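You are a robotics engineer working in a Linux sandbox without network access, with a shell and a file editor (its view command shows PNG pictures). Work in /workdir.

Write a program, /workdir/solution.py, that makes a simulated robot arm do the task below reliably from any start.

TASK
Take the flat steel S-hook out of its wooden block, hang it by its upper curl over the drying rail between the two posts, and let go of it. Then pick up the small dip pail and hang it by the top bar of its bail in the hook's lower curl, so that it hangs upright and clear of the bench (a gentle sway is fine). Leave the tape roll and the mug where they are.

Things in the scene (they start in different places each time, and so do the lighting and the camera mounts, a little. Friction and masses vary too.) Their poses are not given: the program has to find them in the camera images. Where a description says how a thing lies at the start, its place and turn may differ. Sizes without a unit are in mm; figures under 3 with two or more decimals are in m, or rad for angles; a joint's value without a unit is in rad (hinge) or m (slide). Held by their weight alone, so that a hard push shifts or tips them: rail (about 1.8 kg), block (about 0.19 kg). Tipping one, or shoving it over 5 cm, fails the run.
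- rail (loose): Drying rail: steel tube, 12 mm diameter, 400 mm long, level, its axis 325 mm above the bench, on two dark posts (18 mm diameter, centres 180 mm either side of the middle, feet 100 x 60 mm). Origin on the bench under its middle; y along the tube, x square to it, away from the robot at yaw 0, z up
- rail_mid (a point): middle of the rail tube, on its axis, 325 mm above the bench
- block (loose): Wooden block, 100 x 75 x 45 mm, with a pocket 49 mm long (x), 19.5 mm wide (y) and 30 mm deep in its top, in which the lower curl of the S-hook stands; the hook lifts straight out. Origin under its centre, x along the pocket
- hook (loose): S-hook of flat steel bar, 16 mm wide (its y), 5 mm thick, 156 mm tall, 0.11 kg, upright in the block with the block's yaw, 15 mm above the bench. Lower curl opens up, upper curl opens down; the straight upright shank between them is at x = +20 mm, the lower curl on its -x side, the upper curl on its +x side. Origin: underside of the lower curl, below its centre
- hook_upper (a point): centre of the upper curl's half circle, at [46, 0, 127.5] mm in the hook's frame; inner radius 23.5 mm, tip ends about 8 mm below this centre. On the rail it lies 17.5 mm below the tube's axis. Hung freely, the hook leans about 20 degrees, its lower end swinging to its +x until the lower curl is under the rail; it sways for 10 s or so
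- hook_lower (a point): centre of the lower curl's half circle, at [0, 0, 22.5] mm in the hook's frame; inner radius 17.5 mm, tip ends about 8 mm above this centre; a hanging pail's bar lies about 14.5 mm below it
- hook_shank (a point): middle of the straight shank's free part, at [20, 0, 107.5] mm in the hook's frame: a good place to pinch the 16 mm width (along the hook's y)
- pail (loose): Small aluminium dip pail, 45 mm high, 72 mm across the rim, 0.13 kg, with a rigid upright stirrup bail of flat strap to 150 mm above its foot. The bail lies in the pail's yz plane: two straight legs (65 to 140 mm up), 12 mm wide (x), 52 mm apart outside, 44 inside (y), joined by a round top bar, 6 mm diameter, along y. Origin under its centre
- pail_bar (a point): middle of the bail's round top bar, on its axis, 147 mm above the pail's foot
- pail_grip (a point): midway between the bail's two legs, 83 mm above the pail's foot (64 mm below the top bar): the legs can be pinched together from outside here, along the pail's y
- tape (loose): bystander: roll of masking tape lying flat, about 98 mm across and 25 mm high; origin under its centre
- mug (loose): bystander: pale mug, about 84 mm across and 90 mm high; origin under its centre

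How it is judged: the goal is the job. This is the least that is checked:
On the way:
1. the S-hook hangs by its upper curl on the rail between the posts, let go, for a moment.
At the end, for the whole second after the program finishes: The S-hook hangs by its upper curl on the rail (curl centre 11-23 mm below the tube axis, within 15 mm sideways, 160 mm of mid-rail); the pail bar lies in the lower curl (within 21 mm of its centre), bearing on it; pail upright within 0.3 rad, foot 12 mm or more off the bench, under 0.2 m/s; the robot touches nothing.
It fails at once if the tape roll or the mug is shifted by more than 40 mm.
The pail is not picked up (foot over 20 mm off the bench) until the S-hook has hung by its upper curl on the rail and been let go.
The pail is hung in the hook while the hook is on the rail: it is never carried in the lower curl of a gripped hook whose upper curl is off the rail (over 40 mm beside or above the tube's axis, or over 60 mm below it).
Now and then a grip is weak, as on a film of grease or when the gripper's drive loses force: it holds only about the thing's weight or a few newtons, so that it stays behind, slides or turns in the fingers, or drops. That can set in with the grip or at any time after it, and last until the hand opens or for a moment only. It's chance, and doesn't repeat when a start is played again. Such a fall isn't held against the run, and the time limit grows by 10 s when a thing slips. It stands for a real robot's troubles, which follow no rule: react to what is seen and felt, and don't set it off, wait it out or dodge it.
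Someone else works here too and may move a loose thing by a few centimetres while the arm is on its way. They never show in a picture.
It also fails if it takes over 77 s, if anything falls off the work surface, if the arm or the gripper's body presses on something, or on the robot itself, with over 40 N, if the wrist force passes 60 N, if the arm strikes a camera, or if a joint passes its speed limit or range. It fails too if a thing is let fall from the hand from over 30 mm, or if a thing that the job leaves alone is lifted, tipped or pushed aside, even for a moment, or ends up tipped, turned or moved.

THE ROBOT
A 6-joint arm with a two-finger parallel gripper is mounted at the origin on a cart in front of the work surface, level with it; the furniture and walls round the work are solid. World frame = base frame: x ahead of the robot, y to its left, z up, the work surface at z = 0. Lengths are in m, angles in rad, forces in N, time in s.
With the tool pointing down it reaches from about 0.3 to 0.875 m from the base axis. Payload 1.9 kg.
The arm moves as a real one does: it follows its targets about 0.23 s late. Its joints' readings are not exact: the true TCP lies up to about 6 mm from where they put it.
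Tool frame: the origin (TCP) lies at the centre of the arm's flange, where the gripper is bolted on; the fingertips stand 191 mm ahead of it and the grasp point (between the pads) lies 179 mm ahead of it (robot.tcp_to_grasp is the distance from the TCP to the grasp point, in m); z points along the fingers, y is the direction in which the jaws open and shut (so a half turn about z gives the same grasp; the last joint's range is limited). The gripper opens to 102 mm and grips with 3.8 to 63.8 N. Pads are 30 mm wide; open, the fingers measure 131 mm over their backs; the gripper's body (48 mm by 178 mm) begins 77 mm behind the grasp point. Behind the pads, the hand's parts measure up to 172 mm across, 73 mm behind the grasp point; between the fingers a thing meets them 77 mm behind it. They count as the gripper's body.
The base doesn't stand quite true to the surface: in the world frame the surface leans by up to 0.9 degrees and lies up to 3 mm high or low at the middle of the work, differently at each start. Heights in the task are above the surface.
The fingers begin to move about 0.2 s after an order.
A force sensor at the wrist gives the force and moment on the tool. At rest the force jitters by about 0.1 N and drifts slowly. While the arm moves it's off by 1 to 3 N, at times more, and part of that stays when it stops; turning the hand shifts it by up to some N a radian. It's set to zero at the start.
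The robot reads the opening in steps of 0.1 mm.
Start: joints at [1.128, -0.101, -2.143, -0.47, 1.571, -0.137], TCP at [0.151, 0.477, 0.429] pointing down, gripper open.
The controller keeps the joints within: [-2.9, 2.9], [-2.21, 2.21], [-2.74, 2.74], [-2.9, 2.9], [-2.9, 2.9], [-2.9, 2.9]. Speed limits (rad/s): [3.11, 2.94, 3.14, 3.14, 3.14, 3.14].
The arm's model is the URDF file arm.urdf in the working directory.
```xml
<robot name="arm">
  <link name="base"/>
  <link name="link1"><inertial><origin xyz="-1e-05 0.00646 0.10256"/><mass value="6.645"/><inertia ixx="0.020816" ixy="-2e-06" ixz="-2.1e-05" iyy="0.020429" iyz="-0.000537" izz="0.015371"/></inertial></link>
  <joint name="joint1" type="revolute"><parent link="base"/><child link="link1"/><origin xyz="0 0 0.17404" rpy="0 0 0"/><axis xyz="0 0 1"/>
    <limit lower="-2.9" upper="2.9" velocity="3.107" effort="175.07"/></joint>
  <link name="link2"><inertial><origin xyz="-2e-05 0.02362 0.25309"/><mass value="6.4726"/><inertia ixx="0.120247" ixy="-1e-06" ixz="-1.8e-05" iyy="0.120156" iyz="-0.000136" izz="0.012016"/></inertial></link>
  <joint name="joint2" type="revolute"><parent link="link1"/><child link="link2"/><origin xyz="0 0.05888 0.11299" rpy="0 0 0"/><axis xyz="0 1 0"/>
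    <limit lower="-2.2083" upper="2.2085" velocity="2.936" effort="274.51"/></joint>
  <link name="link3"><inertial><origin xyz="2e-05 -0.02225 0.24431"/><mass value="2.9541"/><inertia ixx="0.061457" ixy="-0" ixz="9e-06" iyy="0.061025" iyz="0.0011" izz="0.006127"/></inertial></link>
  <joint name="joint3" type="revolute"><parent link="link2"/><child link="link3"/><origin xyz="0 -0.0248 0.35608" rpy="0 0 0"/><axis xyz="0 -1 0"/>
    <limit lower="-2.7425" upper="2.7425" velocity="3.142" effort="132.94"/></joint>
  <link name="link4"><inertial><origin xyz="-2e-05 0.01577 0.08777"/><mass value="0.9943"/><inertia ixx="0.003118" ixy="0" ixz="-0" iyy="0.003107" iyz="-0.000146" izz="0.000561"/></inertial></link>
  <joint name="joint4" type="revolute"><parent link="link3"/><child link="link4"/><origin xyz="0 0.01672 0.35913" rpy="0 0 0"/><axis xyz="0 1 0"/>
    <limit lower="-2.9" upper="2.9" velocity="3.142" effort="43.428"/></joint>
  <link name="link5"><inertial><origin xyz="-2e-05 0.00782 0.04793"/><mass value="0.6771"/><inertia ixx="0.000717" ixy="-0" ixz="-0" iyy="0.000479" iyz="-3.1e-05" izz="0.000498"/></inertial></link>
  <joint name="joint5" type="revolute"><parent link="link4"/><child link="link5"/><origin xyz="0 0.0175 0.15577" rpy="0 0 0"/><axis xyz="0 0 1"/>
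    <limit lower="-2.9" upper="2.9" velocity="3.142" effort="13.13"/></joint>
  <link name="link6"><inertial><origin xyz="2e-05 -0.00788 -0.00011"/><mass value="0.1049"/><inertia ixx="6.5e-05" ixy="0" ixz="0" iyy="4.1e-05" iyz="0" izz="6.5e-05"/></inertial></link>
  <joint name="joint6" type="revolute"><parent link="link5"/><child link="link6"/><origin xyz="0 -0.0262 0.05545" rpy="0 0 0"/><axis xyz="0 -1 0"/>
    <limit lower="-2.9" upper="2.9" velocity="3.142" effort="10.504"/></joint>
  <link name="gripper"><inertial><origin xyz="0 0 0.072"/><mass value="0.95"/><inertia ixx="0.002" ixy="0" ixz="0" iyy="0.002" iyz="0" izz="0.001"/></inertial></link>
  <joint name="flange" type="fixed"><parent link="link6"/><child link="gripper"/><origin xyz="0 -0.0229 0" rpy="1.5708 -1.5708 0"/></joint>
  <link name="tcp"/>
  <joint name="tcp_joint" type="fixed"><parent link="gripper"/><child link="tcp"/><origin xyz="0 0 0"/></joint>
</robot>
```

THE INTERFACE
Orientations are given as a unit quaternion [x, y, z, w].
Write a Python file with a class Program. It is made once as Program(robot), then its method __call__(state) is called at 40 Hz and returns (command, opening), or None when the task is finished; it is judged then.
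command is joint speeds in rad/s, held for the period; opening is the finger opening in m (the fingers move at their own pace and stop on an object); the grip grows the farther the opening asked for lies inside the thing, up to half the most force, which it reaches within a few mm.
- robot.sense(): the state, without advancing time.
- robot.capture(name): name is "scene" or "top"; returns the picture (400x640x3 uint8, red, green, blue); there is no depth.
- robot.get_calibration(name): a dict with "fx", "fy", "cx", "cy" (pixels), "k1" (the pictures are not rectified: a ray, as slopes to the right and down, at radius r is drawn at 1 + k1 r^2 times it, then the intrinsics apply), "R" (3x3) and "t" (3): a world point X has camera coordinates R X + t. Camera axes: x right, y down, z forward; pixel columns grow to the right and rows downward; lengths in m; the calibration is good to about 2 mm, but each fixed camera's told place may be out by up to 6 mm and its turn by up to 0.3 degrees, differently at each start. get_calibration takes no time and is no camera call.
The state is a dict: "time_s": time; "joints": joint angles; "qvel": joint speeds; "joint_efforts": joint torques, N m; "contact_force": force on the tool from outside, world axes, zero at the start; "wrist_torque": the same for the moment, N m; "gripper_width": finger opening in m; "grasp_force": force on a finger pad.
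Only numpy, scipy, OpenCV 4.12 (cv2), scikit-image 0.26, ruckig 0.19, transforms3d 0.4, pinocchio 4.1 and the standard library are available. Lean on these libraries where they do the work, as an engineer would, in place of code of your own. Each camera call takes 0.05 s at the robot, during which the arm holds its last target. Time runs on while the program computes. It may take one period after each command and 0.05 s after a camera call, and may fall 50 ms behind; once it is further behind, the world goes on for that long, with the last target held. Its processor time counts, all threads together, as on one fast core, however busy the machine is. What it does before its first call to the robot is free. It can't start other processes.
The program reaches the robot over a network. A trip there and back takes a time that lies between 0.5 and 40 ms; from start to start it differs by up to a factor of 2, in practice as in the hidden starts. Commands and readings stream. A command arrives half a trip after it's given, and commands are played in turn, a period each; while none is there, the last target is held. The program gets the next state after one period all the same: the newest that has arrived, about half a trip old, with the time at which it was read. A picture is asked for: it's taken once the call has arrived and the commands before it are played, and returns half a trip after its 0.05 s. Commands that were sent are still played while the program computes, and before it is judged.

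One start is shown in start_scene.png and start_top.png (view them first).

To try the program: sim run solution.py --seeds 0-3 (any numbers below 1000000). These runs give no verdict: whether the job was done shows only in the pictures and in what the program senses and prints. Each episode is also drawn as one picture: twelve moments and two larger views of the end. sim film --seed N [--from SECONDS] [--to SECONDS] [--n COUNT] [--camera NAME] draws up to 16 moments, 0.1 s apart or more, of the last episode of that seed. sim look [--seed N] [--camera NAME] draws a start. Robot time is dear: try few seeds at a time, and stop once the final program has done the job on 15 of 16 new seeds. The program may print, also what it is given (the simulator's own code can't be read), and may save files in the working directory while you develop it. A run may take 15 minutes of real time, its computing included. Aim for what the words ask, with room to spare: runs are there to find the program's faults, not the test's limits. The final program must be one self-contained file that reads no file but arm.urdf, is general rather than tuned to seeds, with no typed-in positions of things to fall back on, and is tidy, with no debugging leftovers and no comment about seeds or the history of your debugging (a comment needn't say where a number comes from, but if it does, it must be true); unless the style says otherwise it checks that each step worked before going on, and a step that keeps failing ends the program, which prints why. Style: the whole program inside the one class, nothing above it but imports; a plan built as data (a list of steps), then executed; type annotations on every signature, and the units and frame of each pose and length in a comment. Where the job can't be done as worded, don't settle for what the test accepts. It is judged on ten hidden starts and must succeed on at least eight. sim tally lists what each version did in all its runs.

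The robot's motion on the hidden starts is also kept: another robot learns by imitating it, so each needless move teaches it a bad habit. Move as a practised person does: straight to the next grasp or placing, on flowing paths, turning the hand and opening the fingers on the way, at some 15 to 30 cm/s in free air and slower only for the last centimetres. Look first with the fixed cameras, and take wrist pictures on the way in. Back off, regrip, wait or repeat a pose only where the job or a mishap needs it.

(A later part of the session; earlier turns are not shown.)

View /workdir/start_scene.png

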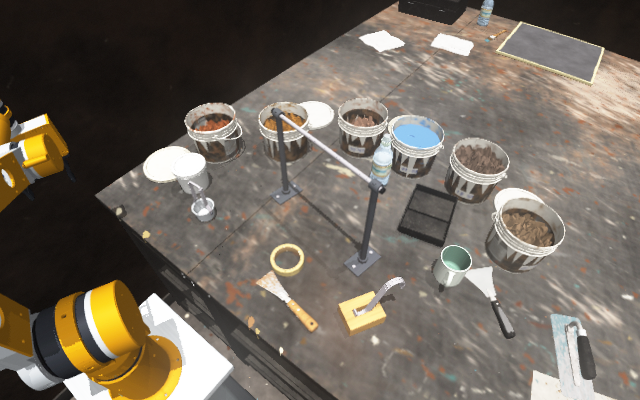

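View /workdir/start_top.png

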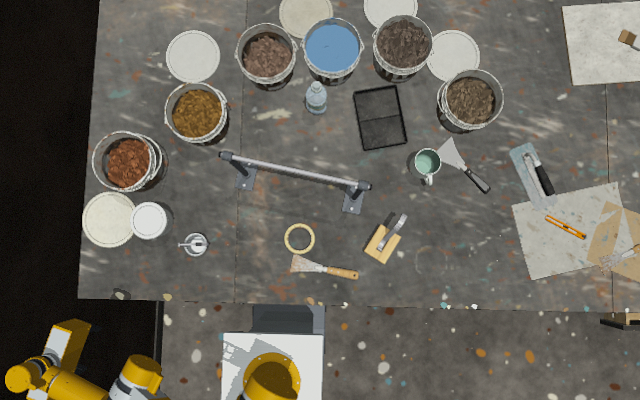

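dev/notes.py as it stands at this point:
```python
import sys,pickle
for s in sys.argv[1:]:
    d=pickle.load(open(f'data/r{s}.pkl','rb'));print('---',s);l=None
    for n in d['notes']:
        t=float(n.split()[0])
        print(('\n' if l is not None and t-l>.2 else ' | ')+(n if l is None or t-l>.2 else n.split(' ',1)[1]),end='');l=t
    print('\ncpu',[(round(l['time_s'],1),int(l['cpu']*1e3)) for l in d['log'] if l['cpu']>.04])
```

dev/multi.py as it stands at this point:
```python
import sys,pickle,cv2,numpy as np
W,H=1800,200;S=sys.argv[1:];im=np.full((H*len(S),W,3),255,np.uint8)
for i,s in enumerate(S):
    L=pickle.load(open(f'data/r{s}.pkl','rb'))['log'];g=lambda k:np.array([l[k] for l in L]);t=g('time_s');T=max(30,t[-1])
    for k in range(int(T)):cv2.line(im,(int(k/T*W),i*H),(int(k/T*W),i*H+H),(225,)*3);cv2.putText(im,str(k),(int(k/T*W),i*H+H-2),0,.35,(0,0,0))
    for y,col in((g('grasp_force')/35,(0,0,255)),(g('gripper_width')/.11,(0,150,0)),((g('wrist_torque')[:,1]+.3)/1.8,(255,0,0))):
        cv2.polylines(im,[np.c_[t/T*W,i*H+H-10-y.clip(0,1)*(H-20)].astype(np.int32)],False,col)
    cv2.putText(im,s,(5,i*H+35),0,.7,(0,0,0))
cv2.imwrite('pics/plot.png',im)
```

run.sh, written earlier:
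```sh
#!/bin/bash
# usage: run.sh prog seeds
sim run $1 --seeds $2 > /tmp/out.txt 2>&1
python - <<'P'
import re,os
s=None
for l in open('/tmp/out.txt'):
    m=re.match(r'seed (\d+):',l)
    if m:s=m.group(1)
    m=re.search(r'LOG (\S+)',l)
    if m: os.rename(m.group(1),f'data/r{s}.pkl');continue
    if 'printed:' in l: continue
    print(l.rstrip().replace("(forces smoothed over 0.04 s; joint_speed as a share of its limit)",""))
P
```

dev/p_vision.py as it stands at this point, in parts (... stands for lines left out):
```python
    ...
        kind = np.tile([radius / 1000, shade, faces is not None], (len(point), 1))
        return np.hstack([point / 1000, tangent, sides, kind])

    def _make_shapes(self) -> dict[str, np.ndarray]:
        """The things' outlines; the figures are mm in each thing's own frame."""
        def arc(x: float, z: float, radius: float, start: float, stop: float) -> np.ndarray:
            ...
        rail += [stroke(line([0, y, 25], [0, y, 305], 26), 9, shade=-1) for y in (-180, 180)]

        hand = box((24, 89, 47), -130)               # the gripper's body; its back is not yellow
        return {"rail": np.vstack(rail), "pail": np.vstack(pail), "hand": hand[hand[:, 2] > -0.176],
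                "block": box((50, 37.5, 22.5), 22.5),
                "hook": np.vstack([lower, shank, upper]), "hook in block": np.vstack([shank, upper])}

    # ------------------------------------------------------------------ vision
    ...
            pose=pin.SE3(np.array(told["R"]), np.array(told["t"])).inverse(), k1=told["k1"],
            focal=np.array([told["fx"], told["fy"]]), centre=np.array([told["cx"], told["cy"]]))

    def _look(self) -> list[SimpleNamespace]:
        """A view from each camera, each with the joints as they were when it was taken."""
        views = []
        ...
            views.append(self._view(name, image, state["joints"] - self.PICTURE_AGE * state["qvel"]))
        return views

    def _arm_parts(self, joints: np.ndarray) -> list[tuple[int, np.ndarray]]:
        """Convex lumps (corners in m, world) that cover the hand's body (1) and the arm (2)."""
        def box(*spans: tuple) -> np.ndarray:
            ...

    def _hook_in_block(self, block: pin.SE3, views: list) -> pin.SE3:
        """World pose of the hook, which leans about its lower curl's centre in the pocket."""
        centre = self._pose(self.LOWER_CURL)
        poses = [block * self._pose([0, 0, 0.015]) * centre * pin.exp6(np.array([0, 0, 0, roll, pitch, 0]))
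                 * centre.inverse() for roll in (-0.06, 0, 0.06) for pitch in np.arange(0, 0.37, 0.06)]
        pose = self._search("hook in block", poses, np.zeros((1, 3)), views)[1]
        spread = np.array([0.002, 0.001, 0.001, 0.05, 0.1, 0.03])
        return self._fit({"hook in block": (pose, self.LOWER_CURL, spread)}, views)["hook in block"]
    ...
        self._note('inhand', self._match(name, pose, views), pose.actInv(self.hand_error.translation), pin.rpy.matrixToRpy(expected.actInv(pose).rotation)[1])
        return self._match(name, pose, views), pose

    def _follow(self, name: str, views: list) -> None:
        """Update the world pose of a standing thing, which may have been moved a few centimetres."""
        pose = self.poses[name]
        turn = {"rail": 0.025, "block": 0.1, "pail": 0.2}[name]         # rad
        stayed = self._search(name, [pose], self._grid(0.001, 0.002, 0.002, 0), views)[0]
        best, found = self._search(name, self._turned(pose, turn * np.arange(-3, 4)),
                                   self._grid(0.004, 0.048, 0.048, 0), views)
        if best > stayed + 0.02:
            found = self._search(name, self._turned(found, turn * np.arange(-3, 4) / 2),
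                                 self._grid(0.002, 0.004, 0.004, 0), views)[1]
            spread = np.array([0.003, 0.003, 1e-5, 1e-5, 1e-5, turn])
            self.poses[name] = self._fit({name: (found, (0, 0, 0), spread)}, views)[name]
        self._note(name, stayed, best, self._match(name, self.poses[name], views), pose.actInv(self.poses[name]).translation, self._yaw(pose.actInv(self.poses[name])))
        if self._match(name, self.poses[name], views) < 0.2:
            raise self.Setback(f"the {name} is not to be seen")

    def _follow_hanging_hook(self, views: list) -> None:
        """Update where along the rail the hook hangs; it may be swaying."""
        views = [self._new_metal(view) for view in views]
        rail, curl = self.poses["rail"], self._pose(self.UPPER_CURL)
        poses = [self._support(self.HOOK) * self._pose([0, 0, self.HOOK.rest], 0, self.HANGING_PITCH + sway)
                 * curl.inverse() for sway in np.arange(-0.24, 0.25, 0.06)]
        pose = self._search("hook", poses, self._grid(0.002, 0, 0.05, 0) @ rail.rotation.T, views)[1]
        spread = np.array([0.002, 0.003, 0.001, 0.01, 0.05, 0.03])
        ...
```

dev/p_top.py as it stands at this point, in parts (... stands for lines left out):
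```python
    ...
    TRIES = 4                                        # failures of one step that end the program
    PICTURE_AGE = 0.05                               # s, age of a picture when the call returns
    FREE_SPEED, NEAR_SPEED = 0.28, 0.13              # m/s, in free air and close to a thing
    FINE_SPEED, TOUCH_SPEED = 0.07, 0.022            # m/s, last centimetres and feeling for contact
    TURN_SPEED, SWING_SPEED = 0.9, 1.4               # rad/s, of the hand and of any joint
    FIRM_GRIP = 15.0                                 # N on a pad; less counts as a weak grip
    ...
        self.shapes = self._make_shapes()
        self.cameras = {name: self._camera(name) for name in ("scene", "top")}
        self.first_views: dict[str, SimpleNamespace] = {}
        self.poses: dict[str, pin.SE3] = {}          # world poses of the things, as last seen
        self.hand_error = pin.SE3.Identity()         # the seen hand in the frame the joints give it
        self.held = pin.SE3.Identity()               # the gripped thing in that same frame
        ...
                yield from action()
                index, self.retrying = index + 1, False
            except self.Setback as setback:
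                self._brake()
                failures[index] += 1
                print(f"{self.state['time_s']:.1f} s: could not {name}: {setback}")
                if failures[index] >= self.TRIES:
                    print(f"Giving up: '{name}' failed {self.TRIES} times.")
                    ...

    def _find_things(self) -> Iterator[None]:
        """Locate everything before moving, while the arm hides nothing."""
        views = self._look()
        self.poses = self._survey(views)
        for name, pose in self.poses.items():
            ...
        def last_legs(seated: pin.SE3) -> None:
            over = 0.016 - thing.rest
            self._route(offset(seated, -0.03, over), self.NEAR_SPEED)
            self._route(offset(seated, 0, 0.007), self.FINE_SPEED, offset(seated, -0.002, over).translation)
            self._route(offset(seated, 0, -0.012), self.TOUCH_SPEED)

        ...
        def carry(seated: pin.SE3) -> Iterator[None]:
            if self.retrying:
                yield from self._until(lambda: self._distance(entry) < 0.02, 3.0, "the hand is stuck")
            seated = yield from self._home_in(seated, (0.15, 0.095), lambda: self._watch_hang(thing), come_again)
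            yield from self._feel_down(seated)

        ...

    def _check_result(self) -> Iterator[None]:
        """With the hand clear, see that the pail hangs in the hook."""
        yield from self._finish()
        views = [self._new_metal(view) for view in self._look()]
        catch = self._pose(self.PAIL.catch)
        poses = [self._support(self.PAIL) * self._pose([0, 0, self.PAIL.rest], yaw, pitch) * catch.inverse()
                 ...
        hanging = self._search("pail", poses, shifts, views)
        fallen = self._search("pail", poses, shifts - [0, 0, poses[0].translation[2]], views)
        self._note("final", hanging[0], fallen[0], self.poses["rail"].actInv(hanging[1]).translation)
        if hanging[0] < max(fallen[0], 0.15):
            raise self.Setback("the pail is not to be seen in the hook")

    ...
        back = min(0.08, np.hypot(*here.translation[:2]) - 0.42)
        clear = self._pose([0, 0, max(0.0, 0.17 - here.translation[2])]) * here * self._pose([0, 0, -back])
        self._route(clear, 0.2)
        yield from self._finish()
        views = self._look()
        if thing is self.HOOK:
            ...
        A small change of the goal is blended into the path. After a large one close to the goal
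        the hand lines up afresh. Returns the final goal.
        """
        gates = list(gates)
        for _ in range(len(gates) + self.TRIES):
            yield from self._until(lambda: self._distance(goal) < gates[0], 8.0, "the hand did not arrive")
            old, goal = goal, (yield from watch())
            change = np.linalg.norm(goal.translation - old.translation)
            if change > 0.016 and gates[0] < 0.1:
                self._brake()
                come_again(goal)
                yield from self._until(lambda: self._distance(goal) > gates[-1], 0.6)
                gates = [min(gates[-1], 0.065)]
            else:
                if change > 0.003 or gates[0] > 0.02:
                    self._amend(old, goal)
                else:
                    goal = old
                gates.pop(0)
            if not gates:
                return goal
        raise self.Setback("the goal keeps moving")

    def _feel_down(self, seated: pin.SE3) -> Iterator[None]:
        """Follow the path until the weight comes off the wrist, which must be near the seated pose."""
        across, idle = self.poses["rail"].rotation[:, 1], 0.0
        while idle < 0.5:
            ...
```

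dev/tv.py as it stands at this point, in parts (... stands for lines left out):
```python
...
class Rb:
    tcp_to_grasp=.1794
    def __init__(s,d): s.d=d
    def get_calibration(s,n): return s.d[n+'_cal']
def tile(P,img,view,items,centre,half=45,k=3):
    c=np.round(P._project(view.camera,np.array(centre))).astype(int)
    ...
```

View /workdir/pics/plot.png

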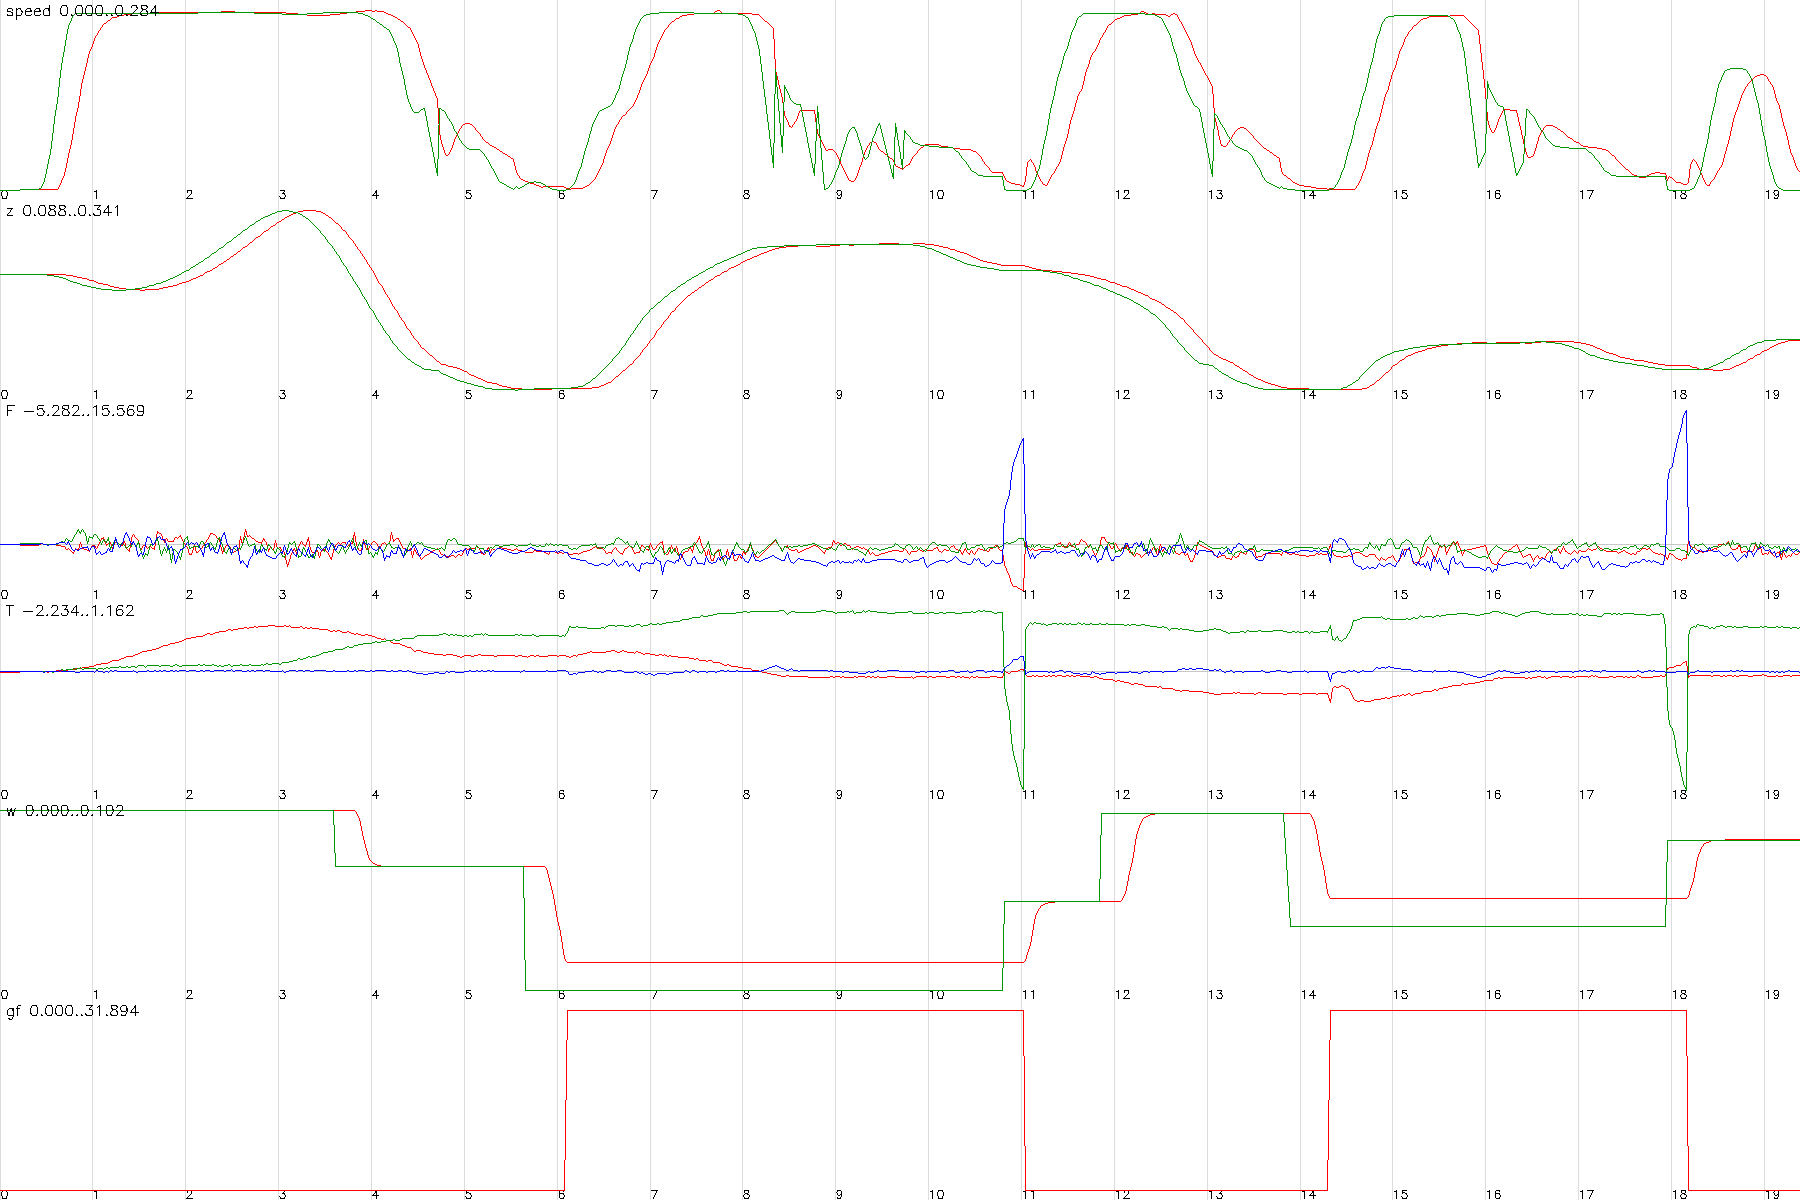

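```bash
cd /workdir; python - <<'E'
s=open('dev/p_vision.py').read()
a=s.index("    def _look("); b=s.index("    def _arm_parts")
s=s[:a]+'''    def _look(self, gap: int = 0) -> Iterator[None]:
        """Returns a view from each camera. A gap (periods) between them keeps a moving arm smooth."""
        views = []
        for name in self.cameras:
            yield from [None] * gap * len(views)
            image, state = self.robot.capture(name), self.robot.sense()
            views.append(self._view(name, image, state["joints"] - self.PICTURE_AGE * state["qvel"]))
        return views

'''+s[b:]
s=s.replace('''        return {"rail": np.vstack(rail), "pail": np.vstack(pail), "hand": hand[hand[:, 2] > -0.176],
                "block": box((50, 37.5, 22.5), 22.5),
                "hook": np.vstack([lower, shank, upper]), "hook in block": np.vstack([shank, upper])}''','''        resting, pocket = np.vstack([shank, upper]), self._in_pocket(0.0, self.POCKET_PITCH)
        resting[:, :12] = (resting[:, :12].reshape(-1, 3) @ pocket.rotation.T).reshape(-1, 12)
        resting[:, :3] += pocket.translation
        return {"rail": np.vstack(rail), "pail": np.vstack(pail), "hand": hand[hand[:, 2] > -0.176],
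                "block": np.vstack([box((50, 37.5, 22.5), 22.5), resting]),
                "hook": np.vstack([lower, shank, upper]), "hook in block": np.vstack([shank, upper])}''')
s=s.replace('''    def _make_shapes(''','''    def _in_pocket(self, roll: float, pitch: float) -> pin.SE3:
        """The hook's pose in the block's frame (m) when it leans (rad) about its lower curl's centre."""
        lean = pin.SE3(pin.rpy.rpyToMatrix(float(roll), float(pitch), 0.0), self.LOWER_CURL + [0, 0, 0.015])
        return lean * self._pose(-self.LOWER_CURL)

    def _make_shapes(''')
a=s.index("        centre = self._pose(self.LOWER_CURL)"); b=s.index('        pose = self._search("hook in block"')
s=s[:a]+'''        poses = [block * self._in_pocket(roll, pitch) for roll in (-0.06, 0, 0.06) for pitch in np.arange(0, 0.43, 0.06)]
'''+s[b:]
a=s.index("    def _follow(self"); b=s.index("    def _follow_hanging")
s=s[:a]+'''    def _follow(self, name: str, views: list) -> None:
        """Update the world pose of a standing thing, which may have been moved a few centimetres."""
        pose = self.poses[name]
        match = self._match(name, pose, views)
        self._note(name, match / self.first_match[name])
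        if match > 0.88 * self.first_match[name]:
            return
        turn = {"rail": 0.025, "block": 0.1, "pail": 0.2}[name]         # rad
        found = self._search(name, self._turned(pose, turn * np.arange(-2, 3)),
                             self._grid(0.004, 0.048, 0.048, 0), views)[1]
        found = self._search(name, self._turned(found, turn * np.arange(-3, 4) / 2),
                             self._grid(0.002, 0.004, 0.004, 0), views)[1]
        spread = np.array([0.003, 0.003, 1e-5, 1e-5, 1e-5, turn])
        found = self._fit({name: (found, (0, 0, 0), spread)}, views)[name]
        better = self._match(name, found, views)
        self._note("wide", match, better, pose.actInv(found).translation, self._yaw(pose.actInv(found)))
        if max(match, better) < 0.2:
            raise self.Setback(f"the {name} is not to be seen")
        if better > match + 0.06:
            self.poses[name], self.stirred = found, True

'''+s[b:]
open('dev/p_vision.py','w').write(s)

s=open('dev/p_top.py').read()
s=s.replace("0.07, 0.022 ","0.07, 0.018 ")
s=s.replace('''        self.poses: dict''','''        self.first_match: dict[str, float] = {}
        self.stirred = False                         # whether the latest look found something moved
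        self.poses: dict''')
s=s.replace('''        views = self._look()
        self.poses = self._survey(views)
        for name, pose in self.poses.items():
            if self._match(name, pose, views) < 0.28:''','''        views = yield from self._look()
        self.poses = self._survey(views)
        for name, pose in self.poses.items():
            self.first_match[name] = self._match(name, pose, views)
            if self.first_match[name] < 0.28:''')
s=s.replace('''views)
        yield

    def _take''','''views)

    def _take''')
s=s.replace("for view in self._look()]","for view in (yield from self._look())]")
s=s.replace('''        yield from self._finish()
        views = self._look()''','''        yield from self._finish()
        views = yield from self._look()''')
s=s.replace("views = self._look()","views = yield from self._look(3)")
s=s.replace("if hanging[0] < max(fallen[0], 0.15)","if hanging[0] < max(fallen[0] - 0.08, 0.12)")
s=s.replace("(0.15, 0.095)","(0.105, 0.06)").replace("offset(seated, 0, 0.007)","offset(seated, 0, 0.008)")
a=s.index("        gates = list(gates)"); b=s.index("    def _feel_down")
s=s[:a]+'''        gates = list(gates)
        for _ in range(len(gates) + self.TRIES):
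            yield from self._until(lambda: self._distance(goal) < gates[0], 8.0, "the hand did not arrive")
            self.stirred = False
            old, goal = goal, (yield from watch())
            change = np.linalg.norm(goal.translation - old.translation)
            if change > 0.016:
                self._brake()
                come_again(goal)
                yield from self._until(lambda: False, 0.3)
                gates = [0.07]
            elif change > 0.003 or gates[0] > 0.02:
                self._amend(old, goal)
            else:
                goal = old
            if change <= 0.016 and (len(gates) > 1 or not self.stirred):
                gates.pop(0)
            if not gates:
                return goal
        raise self.Setback("the goal keeps moving")

'''+s[b:]
s=s.replace('''                self._brake()
                miss =''','''                self._brake()
                self.recent.extend([np.array(self.state["joints"])] * 7)     # take back the arm's lag
                miss =''')
open('dev/p_top.py','w').write(s)
E
cat > dev/mk.sh <<'E'
cat dev/p_head.py dev/p_top.py dev/p_vision.py > dev/v1.py; cat dev/v1.py dev/p_log.py > dev/v1l.py
E
sh dev/mk.sh; sed -i 's/^    def get_calibration(s,n): return s.d/    def sense(s): return s.d.get("state") or s.d["log"][0]\n&/; s/,d\[.state.\]\[.joints.\],.1)/,d["state"]["joints"])/' dev/tv.py; python dev/tv.py v1 | cut -c1-170;  dev/run.sh dev/v1l.py 9-16; python dev/notes.py $(seq 9 16); python dev/multi.py $(seq 9 16)
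```

View /workdir/pics/plot.png

```text
0 0.36 r [ 0.689 -0.121  0.001] -0.20 0.41 0.55| b [ 0.497 -0.248 -0.   ] -0.40 0.61 0.63| p [0.51  0.203 0.001] 0.13 0.46 0.39| h [ 0.489 -0.245  0.016] -0.40 0.49 0.50|
1 0.36 r [ 0.697 -0.025 -0.001] 0.18 0.47 0.53| b [ 0.425 -0.396  0.001] -0.44 0.60 0.63| p [ 0.452  0.175 -0.   ] 0.32 0.45 0.35| h [ 0.417 -0.393  0.018] -0.44 0.48 0.4
2 0.39 r [ 0.647 -0.016  0.   ] -0.17 0.62 0.55| b [ 0.509 -0.268 -0.   ] -0.69 0.62 0.63| p [0.461 0.222 0.   ] 0.35 0.55 0.48| h [ 0.502 -0.262  0.016] -0.69 0.49 0.51|
3 0.38 r [ 0.711 -0.045  0.001] 0.08 0.46 0.52| b [ 0.466 -0.389  0.001] -0.44 0.59 0.63| p [ 0.48   0.23  -0.002] 0.50 0.49 0.36| h [ 0.459 -0.385  0.017] -0.44 0.43 0.4
4 0.38 r [ 0.682 -0.053  0.   ] -0.17 0.53 0.55| b [ 0.444 -0.354  0.001] -0.73 0.60 0.63| p [ 0.506  0.249 -0.001] 0.44 0.47 0.41| h [ 0.438 -0.349  0.017] -0.74 0.48 0.
5 0.35 r [0.635 0.001 0.001] 0.17 0.66 0.55| b [ 0.488 -0.295  0.   ] -0.40 0.62 0.62| p [ 0.488  0.184 -0.001] 0.57 0.49 0.38| h [ 0.481 -0.292  0.016] -0.40 0.50 0.47| 
6 0.36 r [ 0.69  -0.022  0.   ] -0.09 0.55 0.56| b [ 0.523 -0.292  0.001] -0.36 0.59 0.60| p [0.414 0.224 0.   ] 0.63 0.46 0.43| h [ 0.515 -0.289  0.017] -0.37 0.50 0.49|
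7 0.36 r [ 0.609 -0.033  0.001] -0.11 0.61 0.56| b [ 0.448 -0.274 -0.001] -0.44 0.61 0.64| p [ 0.451  0.17  -0.   ] 0.03 0.47 0.42| h [ 0.441 -0.27   0.015] -0.45 0.49 0.
8 0.35 r [ 0.678 -0.058 -0.   ] -0.02 0.58 0.56| b [ 0.438 -0.322  0.001] -0.69 0.55 0.61| p [ 0.42   0.124 -0.001] 0.35 0.47 0.39| h [ 0.432 -0.317  0.017] -0.70 0.51 0.
9 0.34 r [0.638 0.019 0.   ] -0.16 0.63 0.56| b [ 0.461 -0.283  0.001] -0.35 0.62 0.64| p [ 0.473  0.128 -0.001] 0.60 0.45 0.38| h [ 0.453 -0.28   0.017] -0.36 0.50 0.49|
10 0.34 r [ 0.673 -0.062  0.   ] -0.06 0.43 0.52| b [ 0.489 -0.219  0.   ] -0.51 0.62 0.63| p [0.483 0.128 0.001] 0.21 0.44 0.30| h [ 0.483 -0.215  0.016] -0.51 0.52 0.48
11 0.38 r [ 0.63  -0.081  0.001] -0.19 0.51 0.57| b [ 0.475 -0.311  0.001] -0.72 0.63 0.63| p [ 0.453  0.25  -0.002] 0.35 0.48 0.46| h [ 0.469 -0.305  0.017] -0.72 0.52 0
12 0.37 r [ 0.631 -0.023  0.001] -0.13 0.62 0.56| b [ 0.485 -0.369  0.   ] -0.79 0.62 0.64| p [ 0.526  0.171 -0.002] 0.39 0.42 0.33| h [ 0.48  -0.364  0.016] -0.80 0.50 0
13 0.38 r [ 0.694 -0.051  0.   ] -0.10 0.49 0.56| b [ 0.493 -0.311  0.   ] -0.82 0.65 0.63| p [0.504 0.267 0.   ] 0.52 0.46 0.40| h [ 0.488 -0.305  0.016] -0.82 0.53 0.49
14 0.37 r [ 0.666 -0.029  0.001] 0.12 0.50 0.55| b [ 0.454 -0.332  0.   ] -0.65 0.63 0.63| p [ 0.46   0.192 -0.001] 0.37 0.39 0.34| h [ 0.447 -0.327  0.017] -0.66 0.52 0.
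15 0.36 r [ 0.706 -0.051  0.   ] 0.11 0.51 0.55| b [ 0.486 -0.305 -0.001] -0.55 0.63 0.60| p [0.499 0.215 0.001] 0.26 0.47 0.43| h [ 0.479 -0.3    0.015] -0.55 0.51 0.47|
16 0.37 r [ 0.684 -0.063  0.001] -0.06 0.57 0.56| b [ 0.416 -0.33   0.002] -0.35 0.62 0.63| p [ 0.48   0.179 -0.002] 0.54 0.46 0.40| h [ 0.409 -0.327  0.018] -0.36 0.50 0
17 0.39 r [ 0.698 -0.077  0.001] -0.06 0.42 0.53| b [ 0.483 -0.338  0.001] -0.37 0.63 0.63| p [ 0.489  0.114 -0.001] 0.51 0.45 0.43| h [ 0.475 -0.334  0.017] -0.38 0.50 0
18 0.40 r [0.639 0.003 0.002] -0.17 0.60 0.57| b [ 0.503 -0.294 -0.   ] -0.50 0.62 0.65| p [ 0.424  0.117 -0.002] 0.61 0.44 0.41| h [ 0.495 -0.29   0.016] -0.50 0.51 0.51
19 0.33 r [ 0.597 -0.031  0.001] -0.16 0.56 0.58| b [ 0.45  -0.395 -0.   ] -0.77 0.64 0.64| p [ 0.487  0.184 -0.001] 0.20 0.44 0.36| h [ 0.445 -0.39   0.016] -0.77 0.51 0
20 0.35 r [ 0.637 -0.075  0.001] 0.01 0.41 0.56| b [ 0.504 -0.406  0.001] -0.39 0.64 0.61| p [ 0.503  0.205 -0.002] 0.37 0.38 0.37| h [ 0.497 -0.403  0.018] -0.40 0.52 0.
21 0.34 r [ 0.633 -0.058  0.002] -0.12 0.59 0.52| b [ 0.46  -0.286  0.001] -0.56 0.62 0.63| p [ 0.494  0.215 -0.001] 0.24 0.48 0.42| h [ 0.453 -0.281  0.017] -0.57 0.50 0
22 0.35 r [ 0.694 -0.036 -0.001] 0.02 0.50 0.56| b [ 0.517 -0.326  0.001] -0.38 0.58 0.61| p [ 0.456  0.177 -0.001] -0.01 0.45 0.41| h [ 0.509 -0.323  0.017] -0.39 0.52 0
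23 0.36 r [ 0.674 -0.056  0.002] -0.15 0.49 0.59| b [ 0.484 -0.243  0.001] -0.51 0.62 0.65| p [ 0.484  0.218 -0.002] 0.34 0.48 0.51| h [ 0.477 -0.239  0.017] -0.51 0.51 0
seed 9: ran (20.48 s, 0.62 s of it while the program computed)
  peaks : {'wrist_N': 8.79, 'joint_speed': 0.45}; upsets: ['rail was moved 22 mm at 15.1 s']
    The hook hangs on the rail and the pail hangs in the hook.
seed 10: ran (19.23 s, 0.71 s of it while the program computed)
  peaks : {'wrist_N': 8.4, 'joint_speed': 0.45}
    The hook hangs on the rail and the pail hangs in the hook.
seed 11: ran (20.35 s, 0.62 s of it while the program computed)
  peaks : {'wrist_N': 9.58, 'joint_speed': 0.44}
    The hook hangs on the rail and the pail hangs in the hook.
seed 12: ran (19.68 s, 0.69 s of it while the program computed)
  peaks : {'wrist_N': 9.73, 'joint_speed': 0.4}
    The hook hangs on the rail and the pail hangs in the hook.
seed 13: ran (19.77 s, 0.7 s of it while the program computed)
  peaks : {'wrist_N': 3.88, 'joint_speed': 0.41}; upsets: ['rail was moved 32 mm at 9.1 s']
    The hook hangs on the rail and the pail hangs in the hook.
seed 14: ran (20.47 s, 0.77 s of it while the program computed)
  peaks : {'wrist_N': 8.79, 'joint_speed': 0.44}
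    The hook hangs on the rail and the pail hangs in the hook.
seed 15: ran (20.09 s, 0.34 s of it while the program computed)
  peaks : {'wrist_N': 8.22, 'joint_speed': 0.44}
    The hook hangs on the rail and the pail hangs in the hook.
seed 16: ran (24.51 s, 0.63 s of it while the program computed)
  peaks : {'wrist_N': 12.67, 'joint_speed': 0.45}; upsets: ['rail was moved 20 mm at 10.0 s']
    10.1 s: could not hang the hook: it touched 18 mm short of its seat
    The hook hangs on the rail and the pail hangs in the hook.
seed 9 drawn, picture: /workdir/pics/film_45_9.png
seed 10 drawn, picture: /workdir/pics/film_45_10.png
seed 11 drawn, picture: /workdir/pics/film_45_11.png
seed 12 drawn, picture: /workdir/pics/film_45_12.png
seed 13 drawn, picture: /workdir/pics/film_45_13.png
seed 14 drawn, picture: /workdir/pics/film_45_14.png
seed 15 drawn, picture: /workdir/pics/film_45_15.png
seed 16 drawn, picture: /workdir/pics/film_45_16.png
8 run
--- 9
 | 4.56 block 0.98 | hand [ 7  6 -5] at [ 447 -278  128]
5.38 block 0.66 | wide 0.44 0.52 [ 2 -4  0] 0.05 | hand [ 6  6 -9] at [ 488 -301   92] | block 0.76 | wide 0.51 0.52 [0 0 0] 0.01 | hand [ 6  5 -9] at [ 491 -303   90]
8.78 rail 0.97 | hand [4 4 0] at [542  18 290] | inhand 0.57 [26  3 83] 0.03
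9.30 rail 0.94 | hand [4 6 0] at [593  19 292] | inhand 0.56 [22 -2 88] -0.01
10.68 touch [ 0  0 -1]
12.64 pail 0.84 | wide 0.38 0.38 [0 0 0] -0.05 | rail 0.97 | hung 0.58 [  2  -1 192] | hand [ 5  7 -3] at [454 103 144]
13.43 pail 0.84 | wide 0.38 0.38 [0 0 0] -0.05 | rail 0.98 | hung 0.58 [  1  -1 193] | hand [ 5  7 -2] at [468 120  96]
15.52 rail 0.48 | wide 0.31 0.62 [ -2 -22   0] -0.00 | hung 0.62 [ -1  22 193] | hand [ 4  6 -3] at [552  33 155] | inhand 0.56 [ 4 -4 91] 0.02
16.05 rail 0.96 | hung 0.61 [  3  21 193] | hand [ 6  8 -5] at [595  22 155] | inhand 0.50 [ 0 -1 91] -0.02
17.56 touch [ 0  0 -4]
18.98 final 0.55 0.38 [ 0 21 31]
cpu [(0.0, 402), (5.4, 50), (5.5, 52), (5.6, 48), (8.9, 58), (9.4, 53), (12.6, 65), (12.8, 42), (13.4, 48), (13.5, 42), (15.5, 65), (15.7, 58), (15.7, 45), (16.1, 47), (16.2, 45), (19.0, 134)]
--- 10
 | 4.31 block 0.95 | hand [ 4  4 -6] at [ 479 -215  124]
5.08 block 0.82 | wide 0.55 0.55 [ 1 -1  0] 0.02 | hand [ 4  3 -8] at [ 518 -240   93]
7.58 rail 0.99 | hand [ 3  2 -1] at [586 -68 291] | inhand 0.58 [23  0 80] -0.00
8.05 rail 0.99 | hand [ 4  3 -2] at [629 -65 293] | inhand 0.56 [21 -3 86] -0.00
9.52 touch [ 0  0 -2]
11.56 pail 0.93 | rail 0.96 | hung 0.62 [  0   0 193] | hand [ 3  4 -5] at [458 116 146]
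12.28 pail 0.80 | wide 0.32 0.33 [-1 -1  0] 0.05 | rail 0.96 | hung 0.62 [  0   0 193] | hand [ 3  5 -5] at [479 123  98]
14.40 rail 0.99 | hung 0.62 [  0   0 193] | hand [ 2  4 -4] at [597 -57 158] | inhand 0.39 [ 0  0 87] 0.04
14.84 rail 0.98 | hung 0.54 [  1   0 193] | hand [ 4  4 -5] at [632 -63 157] | inhand 0.38 [-1  0 89] -0.01
16.31 touch [ 0  0 -2]
17.73 final 0.54 0.39 [-7  0 32]
cpu [(0.0, 406), (5.1, 67), (5.2, 40), (7.7, 62), (8.2, 56), (12.3, 48), (12.4, 45), (14.5, 46), (14.5, 51), (14.9, 46), (15.0, 53), (17.7, 116)]
--- 11
 | 4.42 block 0.88 | wide 0.60 0.59 [ 0 -1  0] 0.02 | hand [-4  5  2] at [ 468 -305  123]
5.26 block 0.62 | wide 0.42 0.43 [-1 -3  0] 0.03 | hand [-4  4 -2] at [ 506 -338   85]
7.95 rail 0.99 | hand [-6  1  3] at [547 -74 293] | inhand 0.65 [21  0 74] 0.01
8.57 rail 1.00 | hand [-6  2  3] at [602 -76 290] | inhand 0.60 [24 -4 85] 0.00
9.78 touch [1 0 1]
12.18 pail 0.90 | rail 0.95 | hung 0.61 [  3   0 193] | hand [-7  2  1] at [435 237 134]
12.87 pail 0.89 | rail 0.95 | hung 0.61 [  2   0 193] | hand [-6  4 -1] at [458 248  90]
15.39 rail 0.97 | hung 0.61 [  3   0 193] | hand [-6  5 -1] at [559 -69 155] | inhand 0.49 [ 2  2 92] 0.01
15.84 rail 1.03 | hung 0.60 [  3   0 193] | hand [-6  5 -3] at [600 -83 154] | inhand 0.50 [ 1  0 93] -0.00
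17.43 touch [ 1  0 -5]
18.86 final 0.61 0.42 [ 0  0 31]
cpu [(0.0, 411), (4.4, 71), (4.6, 41), (5.3, 62), (8.1, 58), (8.7, 57), (12.3, 47), (12.9, 40), (13.0, 49), (15.5, 41), (15.5, 40), (15.9, 44), (16.0, 52), (18.9, 116)]
--- 12
 | 4.62 block 0.96 | hand [ 4  7 -9] at [ 477 -361  123]
5.37 block 0.60 | wide 0.41 0.19 [56 -4  0] -0.03 | hand [ 3  7 -8] at [ 506 -401   95]
8.43 rail 0.98 | hand [ 2  5 -2] at [538 -28 296] | inhand 0.61 [20  1 88] 0.03
8.88 rail 0.96 | hand [1 6 1] at [576 -24 298] | inhand 0.61 [18 -1 89] -0.00
10.26 touch [1 0 2]
12.12 pail 0.77 | wide 0.31 0.31 [2 0 0] 0.21 | rail 0.96 | hung 0.59 [  2   0 193] | hand [ 3  9 -6] at [504 153 139]
12.75 pail 0.78 | wide 0.31 0.33 [1 0 0] 0.04 | rail 0.97 | hung 0.59 [  2   0 193] | hand [ 2  9 -6] at [522 163  99]
14.74 rail 0.95 | hung 0.58 [  2   0 193] | hand [ 3  8 -6] at [547 -11 161] | inhand 0.51 [ 2  0 91] 0.02
15.24 rail 0.96 | hung 0.56 [  2   0 193] | hand [ 3  8 -6] at [589 -24 159] | inhand 0.52 [-1  1 92] -0.00
16.73 touch [ 1  0 -2]
18.18 final 0.50 0.36 [ 0  0 31]
cpu [(0.0, 428), (5.4, 52), (8.5, 60), (9.0, 61), (12.1, 57), (12.2, 48), (12.8, 50), (12.9, 40), (14.8, 43), (14.9, 47), (15.3, 45), (15.4, 48), (18.2, 123)]
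--- 13
 | 4.41 block 0.93 | hand [ 5  5 -9] at [ 486 -304  121]
5.17 block 0.87 | wide 0.60 0.60 [ 0 -1  0] 0.00 | hand [  6   4 -10] at [ 513 -342   94]
8.01 rail 0.97 | hand [3 3 1] at [607 -57 294] | inhand 0.62 [22  3 79] 0.01
8.51 rail 0.99 | hand [3 4 0] at [650 -54 295] | inhand 0.53 [20 -1 89] -0.00
9.39 touch [-1  0 10]
11.73 pail 0.87 | wide 0.41 0.41 [0 0 0] 0.01 | rail -0.37 | wide -0.21 0.55 [-15 -29   0] -0.00 | hung 0.57 [ 19  29 194] | hand [ 2  5 -2] at [483 245 142]
12.51 pail 0.89 | rail 0.98 | hung 0.58 [ 14  29 194] | hand [ 2  5 -3] at [501 260  95]
14.98 rail 1.02 | hung 0.58 [  2  29 193] | hand [ 4  6 -4] at [599 -41 156] | inhand 0.45 [ 0 -2 90] 0.03
15.43 rail 1.03 | hung 0.58 [ -8  29 193] | hand [ 4  5 -3] at [636 -50 155] | inhand 0.45 [ 1  1 88] -0.02
16.85 touch [ 0  0 -1]
18.27 final 0.53 0.39 [ 0 29 31]
cpu [(0.0, 391), (4.5, 47), (5.2, 64), (5.3, 41), (8.1, 60), (8.6, 50), (11.7, 51), (11.8, 42), (12.6, 54), (15.1, 49), (15.1, 53), (15.5, 45), (15.6, 50), (18.3, 121)]
--- 14
 | 4.48 block 0.95 | hand [ 2  9 -7] at [ 444 -325  124]
5.28 block 0.68 | wide 0.46 0.47 [ 0 -2  0] 0.03 | hand [ 2 10 -7] at [ 481 -363   93]
8.22 rail 1.01 | hand [ 1  9 -2] at [587 -52 297] | inhand 0.57 [18 -2 76] 0.01
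8.70 rail 1.00 | hand [ 2 11 -3] at [628 -42 297] | inhand 0.50 [20 -4 85] -0.00
10.09 touch [1 0 0]
12.26 pail 0.76 | wide 0.30 0.32 [0 1 0] -0.01 | rail 0.97 | hung 0.57 [  7  -1 193] | hand [-2 10 -2] at [440 169 145]
13.05 pail 0.70 | wide 0.28 0.30 [1 0 0] 0.11 | rail 0.97 | hung 0.58 [  6  -1 193] | hand [-3 12 -4] at [461 182  93]
15.38 rail 1.00 | hung 0.55 [  6  -1 193] | hand [ 0 12 -6] at [589 -46 158] | inhand 0.37 [ 0  0 91] 0.01
15.83 rail 0.98 | hung 0.50 [  0  -1 193] | hand [  1  13 -10] at [628 -46 157] | inhand 0.37 [ 0  0 93] -0.01
17.55 touch [ 1  0 -6]
18.98 final 0.35 0.29 [ 0 -1 31]
cpu [(0.0, 387), (4.6, 43), (5.3, 62), (5.4, 44), (8.3, 54), (8.8, 60), (12.3, 56), (12.4, 51), (13.1, 56), (13.2, 54), (15.5, 46), (15.5, 43), (15.9, 42), (16.0, 47), (19.0, 108)]
--- 15
 | 4.42 block 0.91 | hand [ 3  3 -4] at [ 476 -300  122]
5.20 block 0.68 | wide 0.45 0.47 [ 0 -2  0] 0.03 | hand [ 2  2 -6] at [ 515 -327   88]
7.92 rail 0.98 | hand [ 1  1 -1] at [627 -69 290] | inhand 0.58 [21  0 84] 0.00
8.27 rail 0.99 | hand [2 2 0] at [659 -63 291] | inhand 0.51 [17 -3 89] -0.01
9.72 touch [ 0  0 -2]
12.01 pail 0.93 | rail 0.97 | hung 0.54 [  4   1 193] | hand [0 1 0] at [474 203 143]
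12.76 pail 0.95 | rail 0.97 | hung 0.55 [ -2   0 193] | hand [ 0  2 -1] at [497 214  93]
15.18 rail 0.95 | hung 0.50 [  2   0 193] | hand [-1  5 -1] at [632 -57 153] | inhand 0.42 [ 1 -2 88] 0.00
15.66 rail 1.01 | hung 0.44 [ -1   1 193] | hand [ 1  4 -5] at [674 -58 153] | inhand 0.38 [-2  2 92] 0.00
17.19 touch [ 0  0 -6]
18.62 final 0.23 0.25 [-1  2 32]
cpu [(0.0, 445), (5.2, 52), (8.0, 46), (8.4, 49), (12.1, 42), (12.9, 46), (15.3, 45), (15.3, 43), (15.7, 40), (15.8, 47), (18.6, 111)]
--- 16
 | 4.62 block 0.86 | wide 0.58 0.59 [ 0 -2  0] 0.03 | hand [  4   3 -13] at [ 400 -321  133]
5.59 block 0.73 | wide 0.49 0.53 [1 1 0] -0.01 | hand [ 3  3 -6] at [ 445 -347  100]
8.97 rail 0.98 | hand [ 3  3 -6] at [601 -65 292] | inhand 0.54 [23 -1 84] 0.02
9.36 rail 0.98 | hand [ 3  4 -3] at [639 -65 293] | inhand 0.51 [19 -3 82] 0.01
10.05 touch [-3  0 17]
11.26 rail -0.17 | wide -0.10 0.47 [22  0  0] 0.00 | hand [ 3  3 -2] at [603 -65 297] | inhand 0.56 [19 -4 87] 0.00
12.08 rail 0.80 | wide 0.49 0.50 [-1 -3  0] -0.00 | hand [ 3  4 -3] at [648 -68 297] | inhand 0.51 [20 -5 88] 0.02
13.82 touch [ 1  0 -4]
16.03 pail 0.87 | wide 0.41 0.41 [0 1 0] 0.04 | rail 0.84 | wide 0.51 0.54 [-2 -3  0] -0.00 | hung 0.53 [  5  -3 192] | hand [ 1  5 -6] at [461 159 145]
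16.76 pail 0.89 | rail 0.84 | wide 0.51 0.54 [-2 -3  0] -0.00 | hung 0.53 [  4  -3 192] | hand [ 1  5 -3] at [478 174  98]
19.58 rail 0.84 | wide 0.52 0.54 [-2 -2  0] -0.00 | hung 0.53 [  5  -2 192] | hand [ 2  5 -7] at [630 -65 156] | inhand 0.39 [ 1 -2 93] 0.01
19.98 rail 0.83 | wide 0.51 0.54 [-2 -2  0] -0.00 | hung 0.47 [ -8  -3 192] | hand [ 2  5 -7] at [662 -70 155] | inhand 0.37 [ 0  0 88] -0.00
21.60 touch [ 1  0 -4]
23.02 final 0.53 0.37 [ 0 -3 31]
cpu [(0.0, 354), (4.6, 57), (5.6, 50), (9.1, 58), (9.5, 52), (11.3, 59), (11.4, 61), (12.1, 52), (12.2, 59), (16.0, 53), (16.1, 41), (16.9, 43), (19.6, 54), (19.7, 41), (20.0, 56), (20.2, 44), (23.0, 113)]
```

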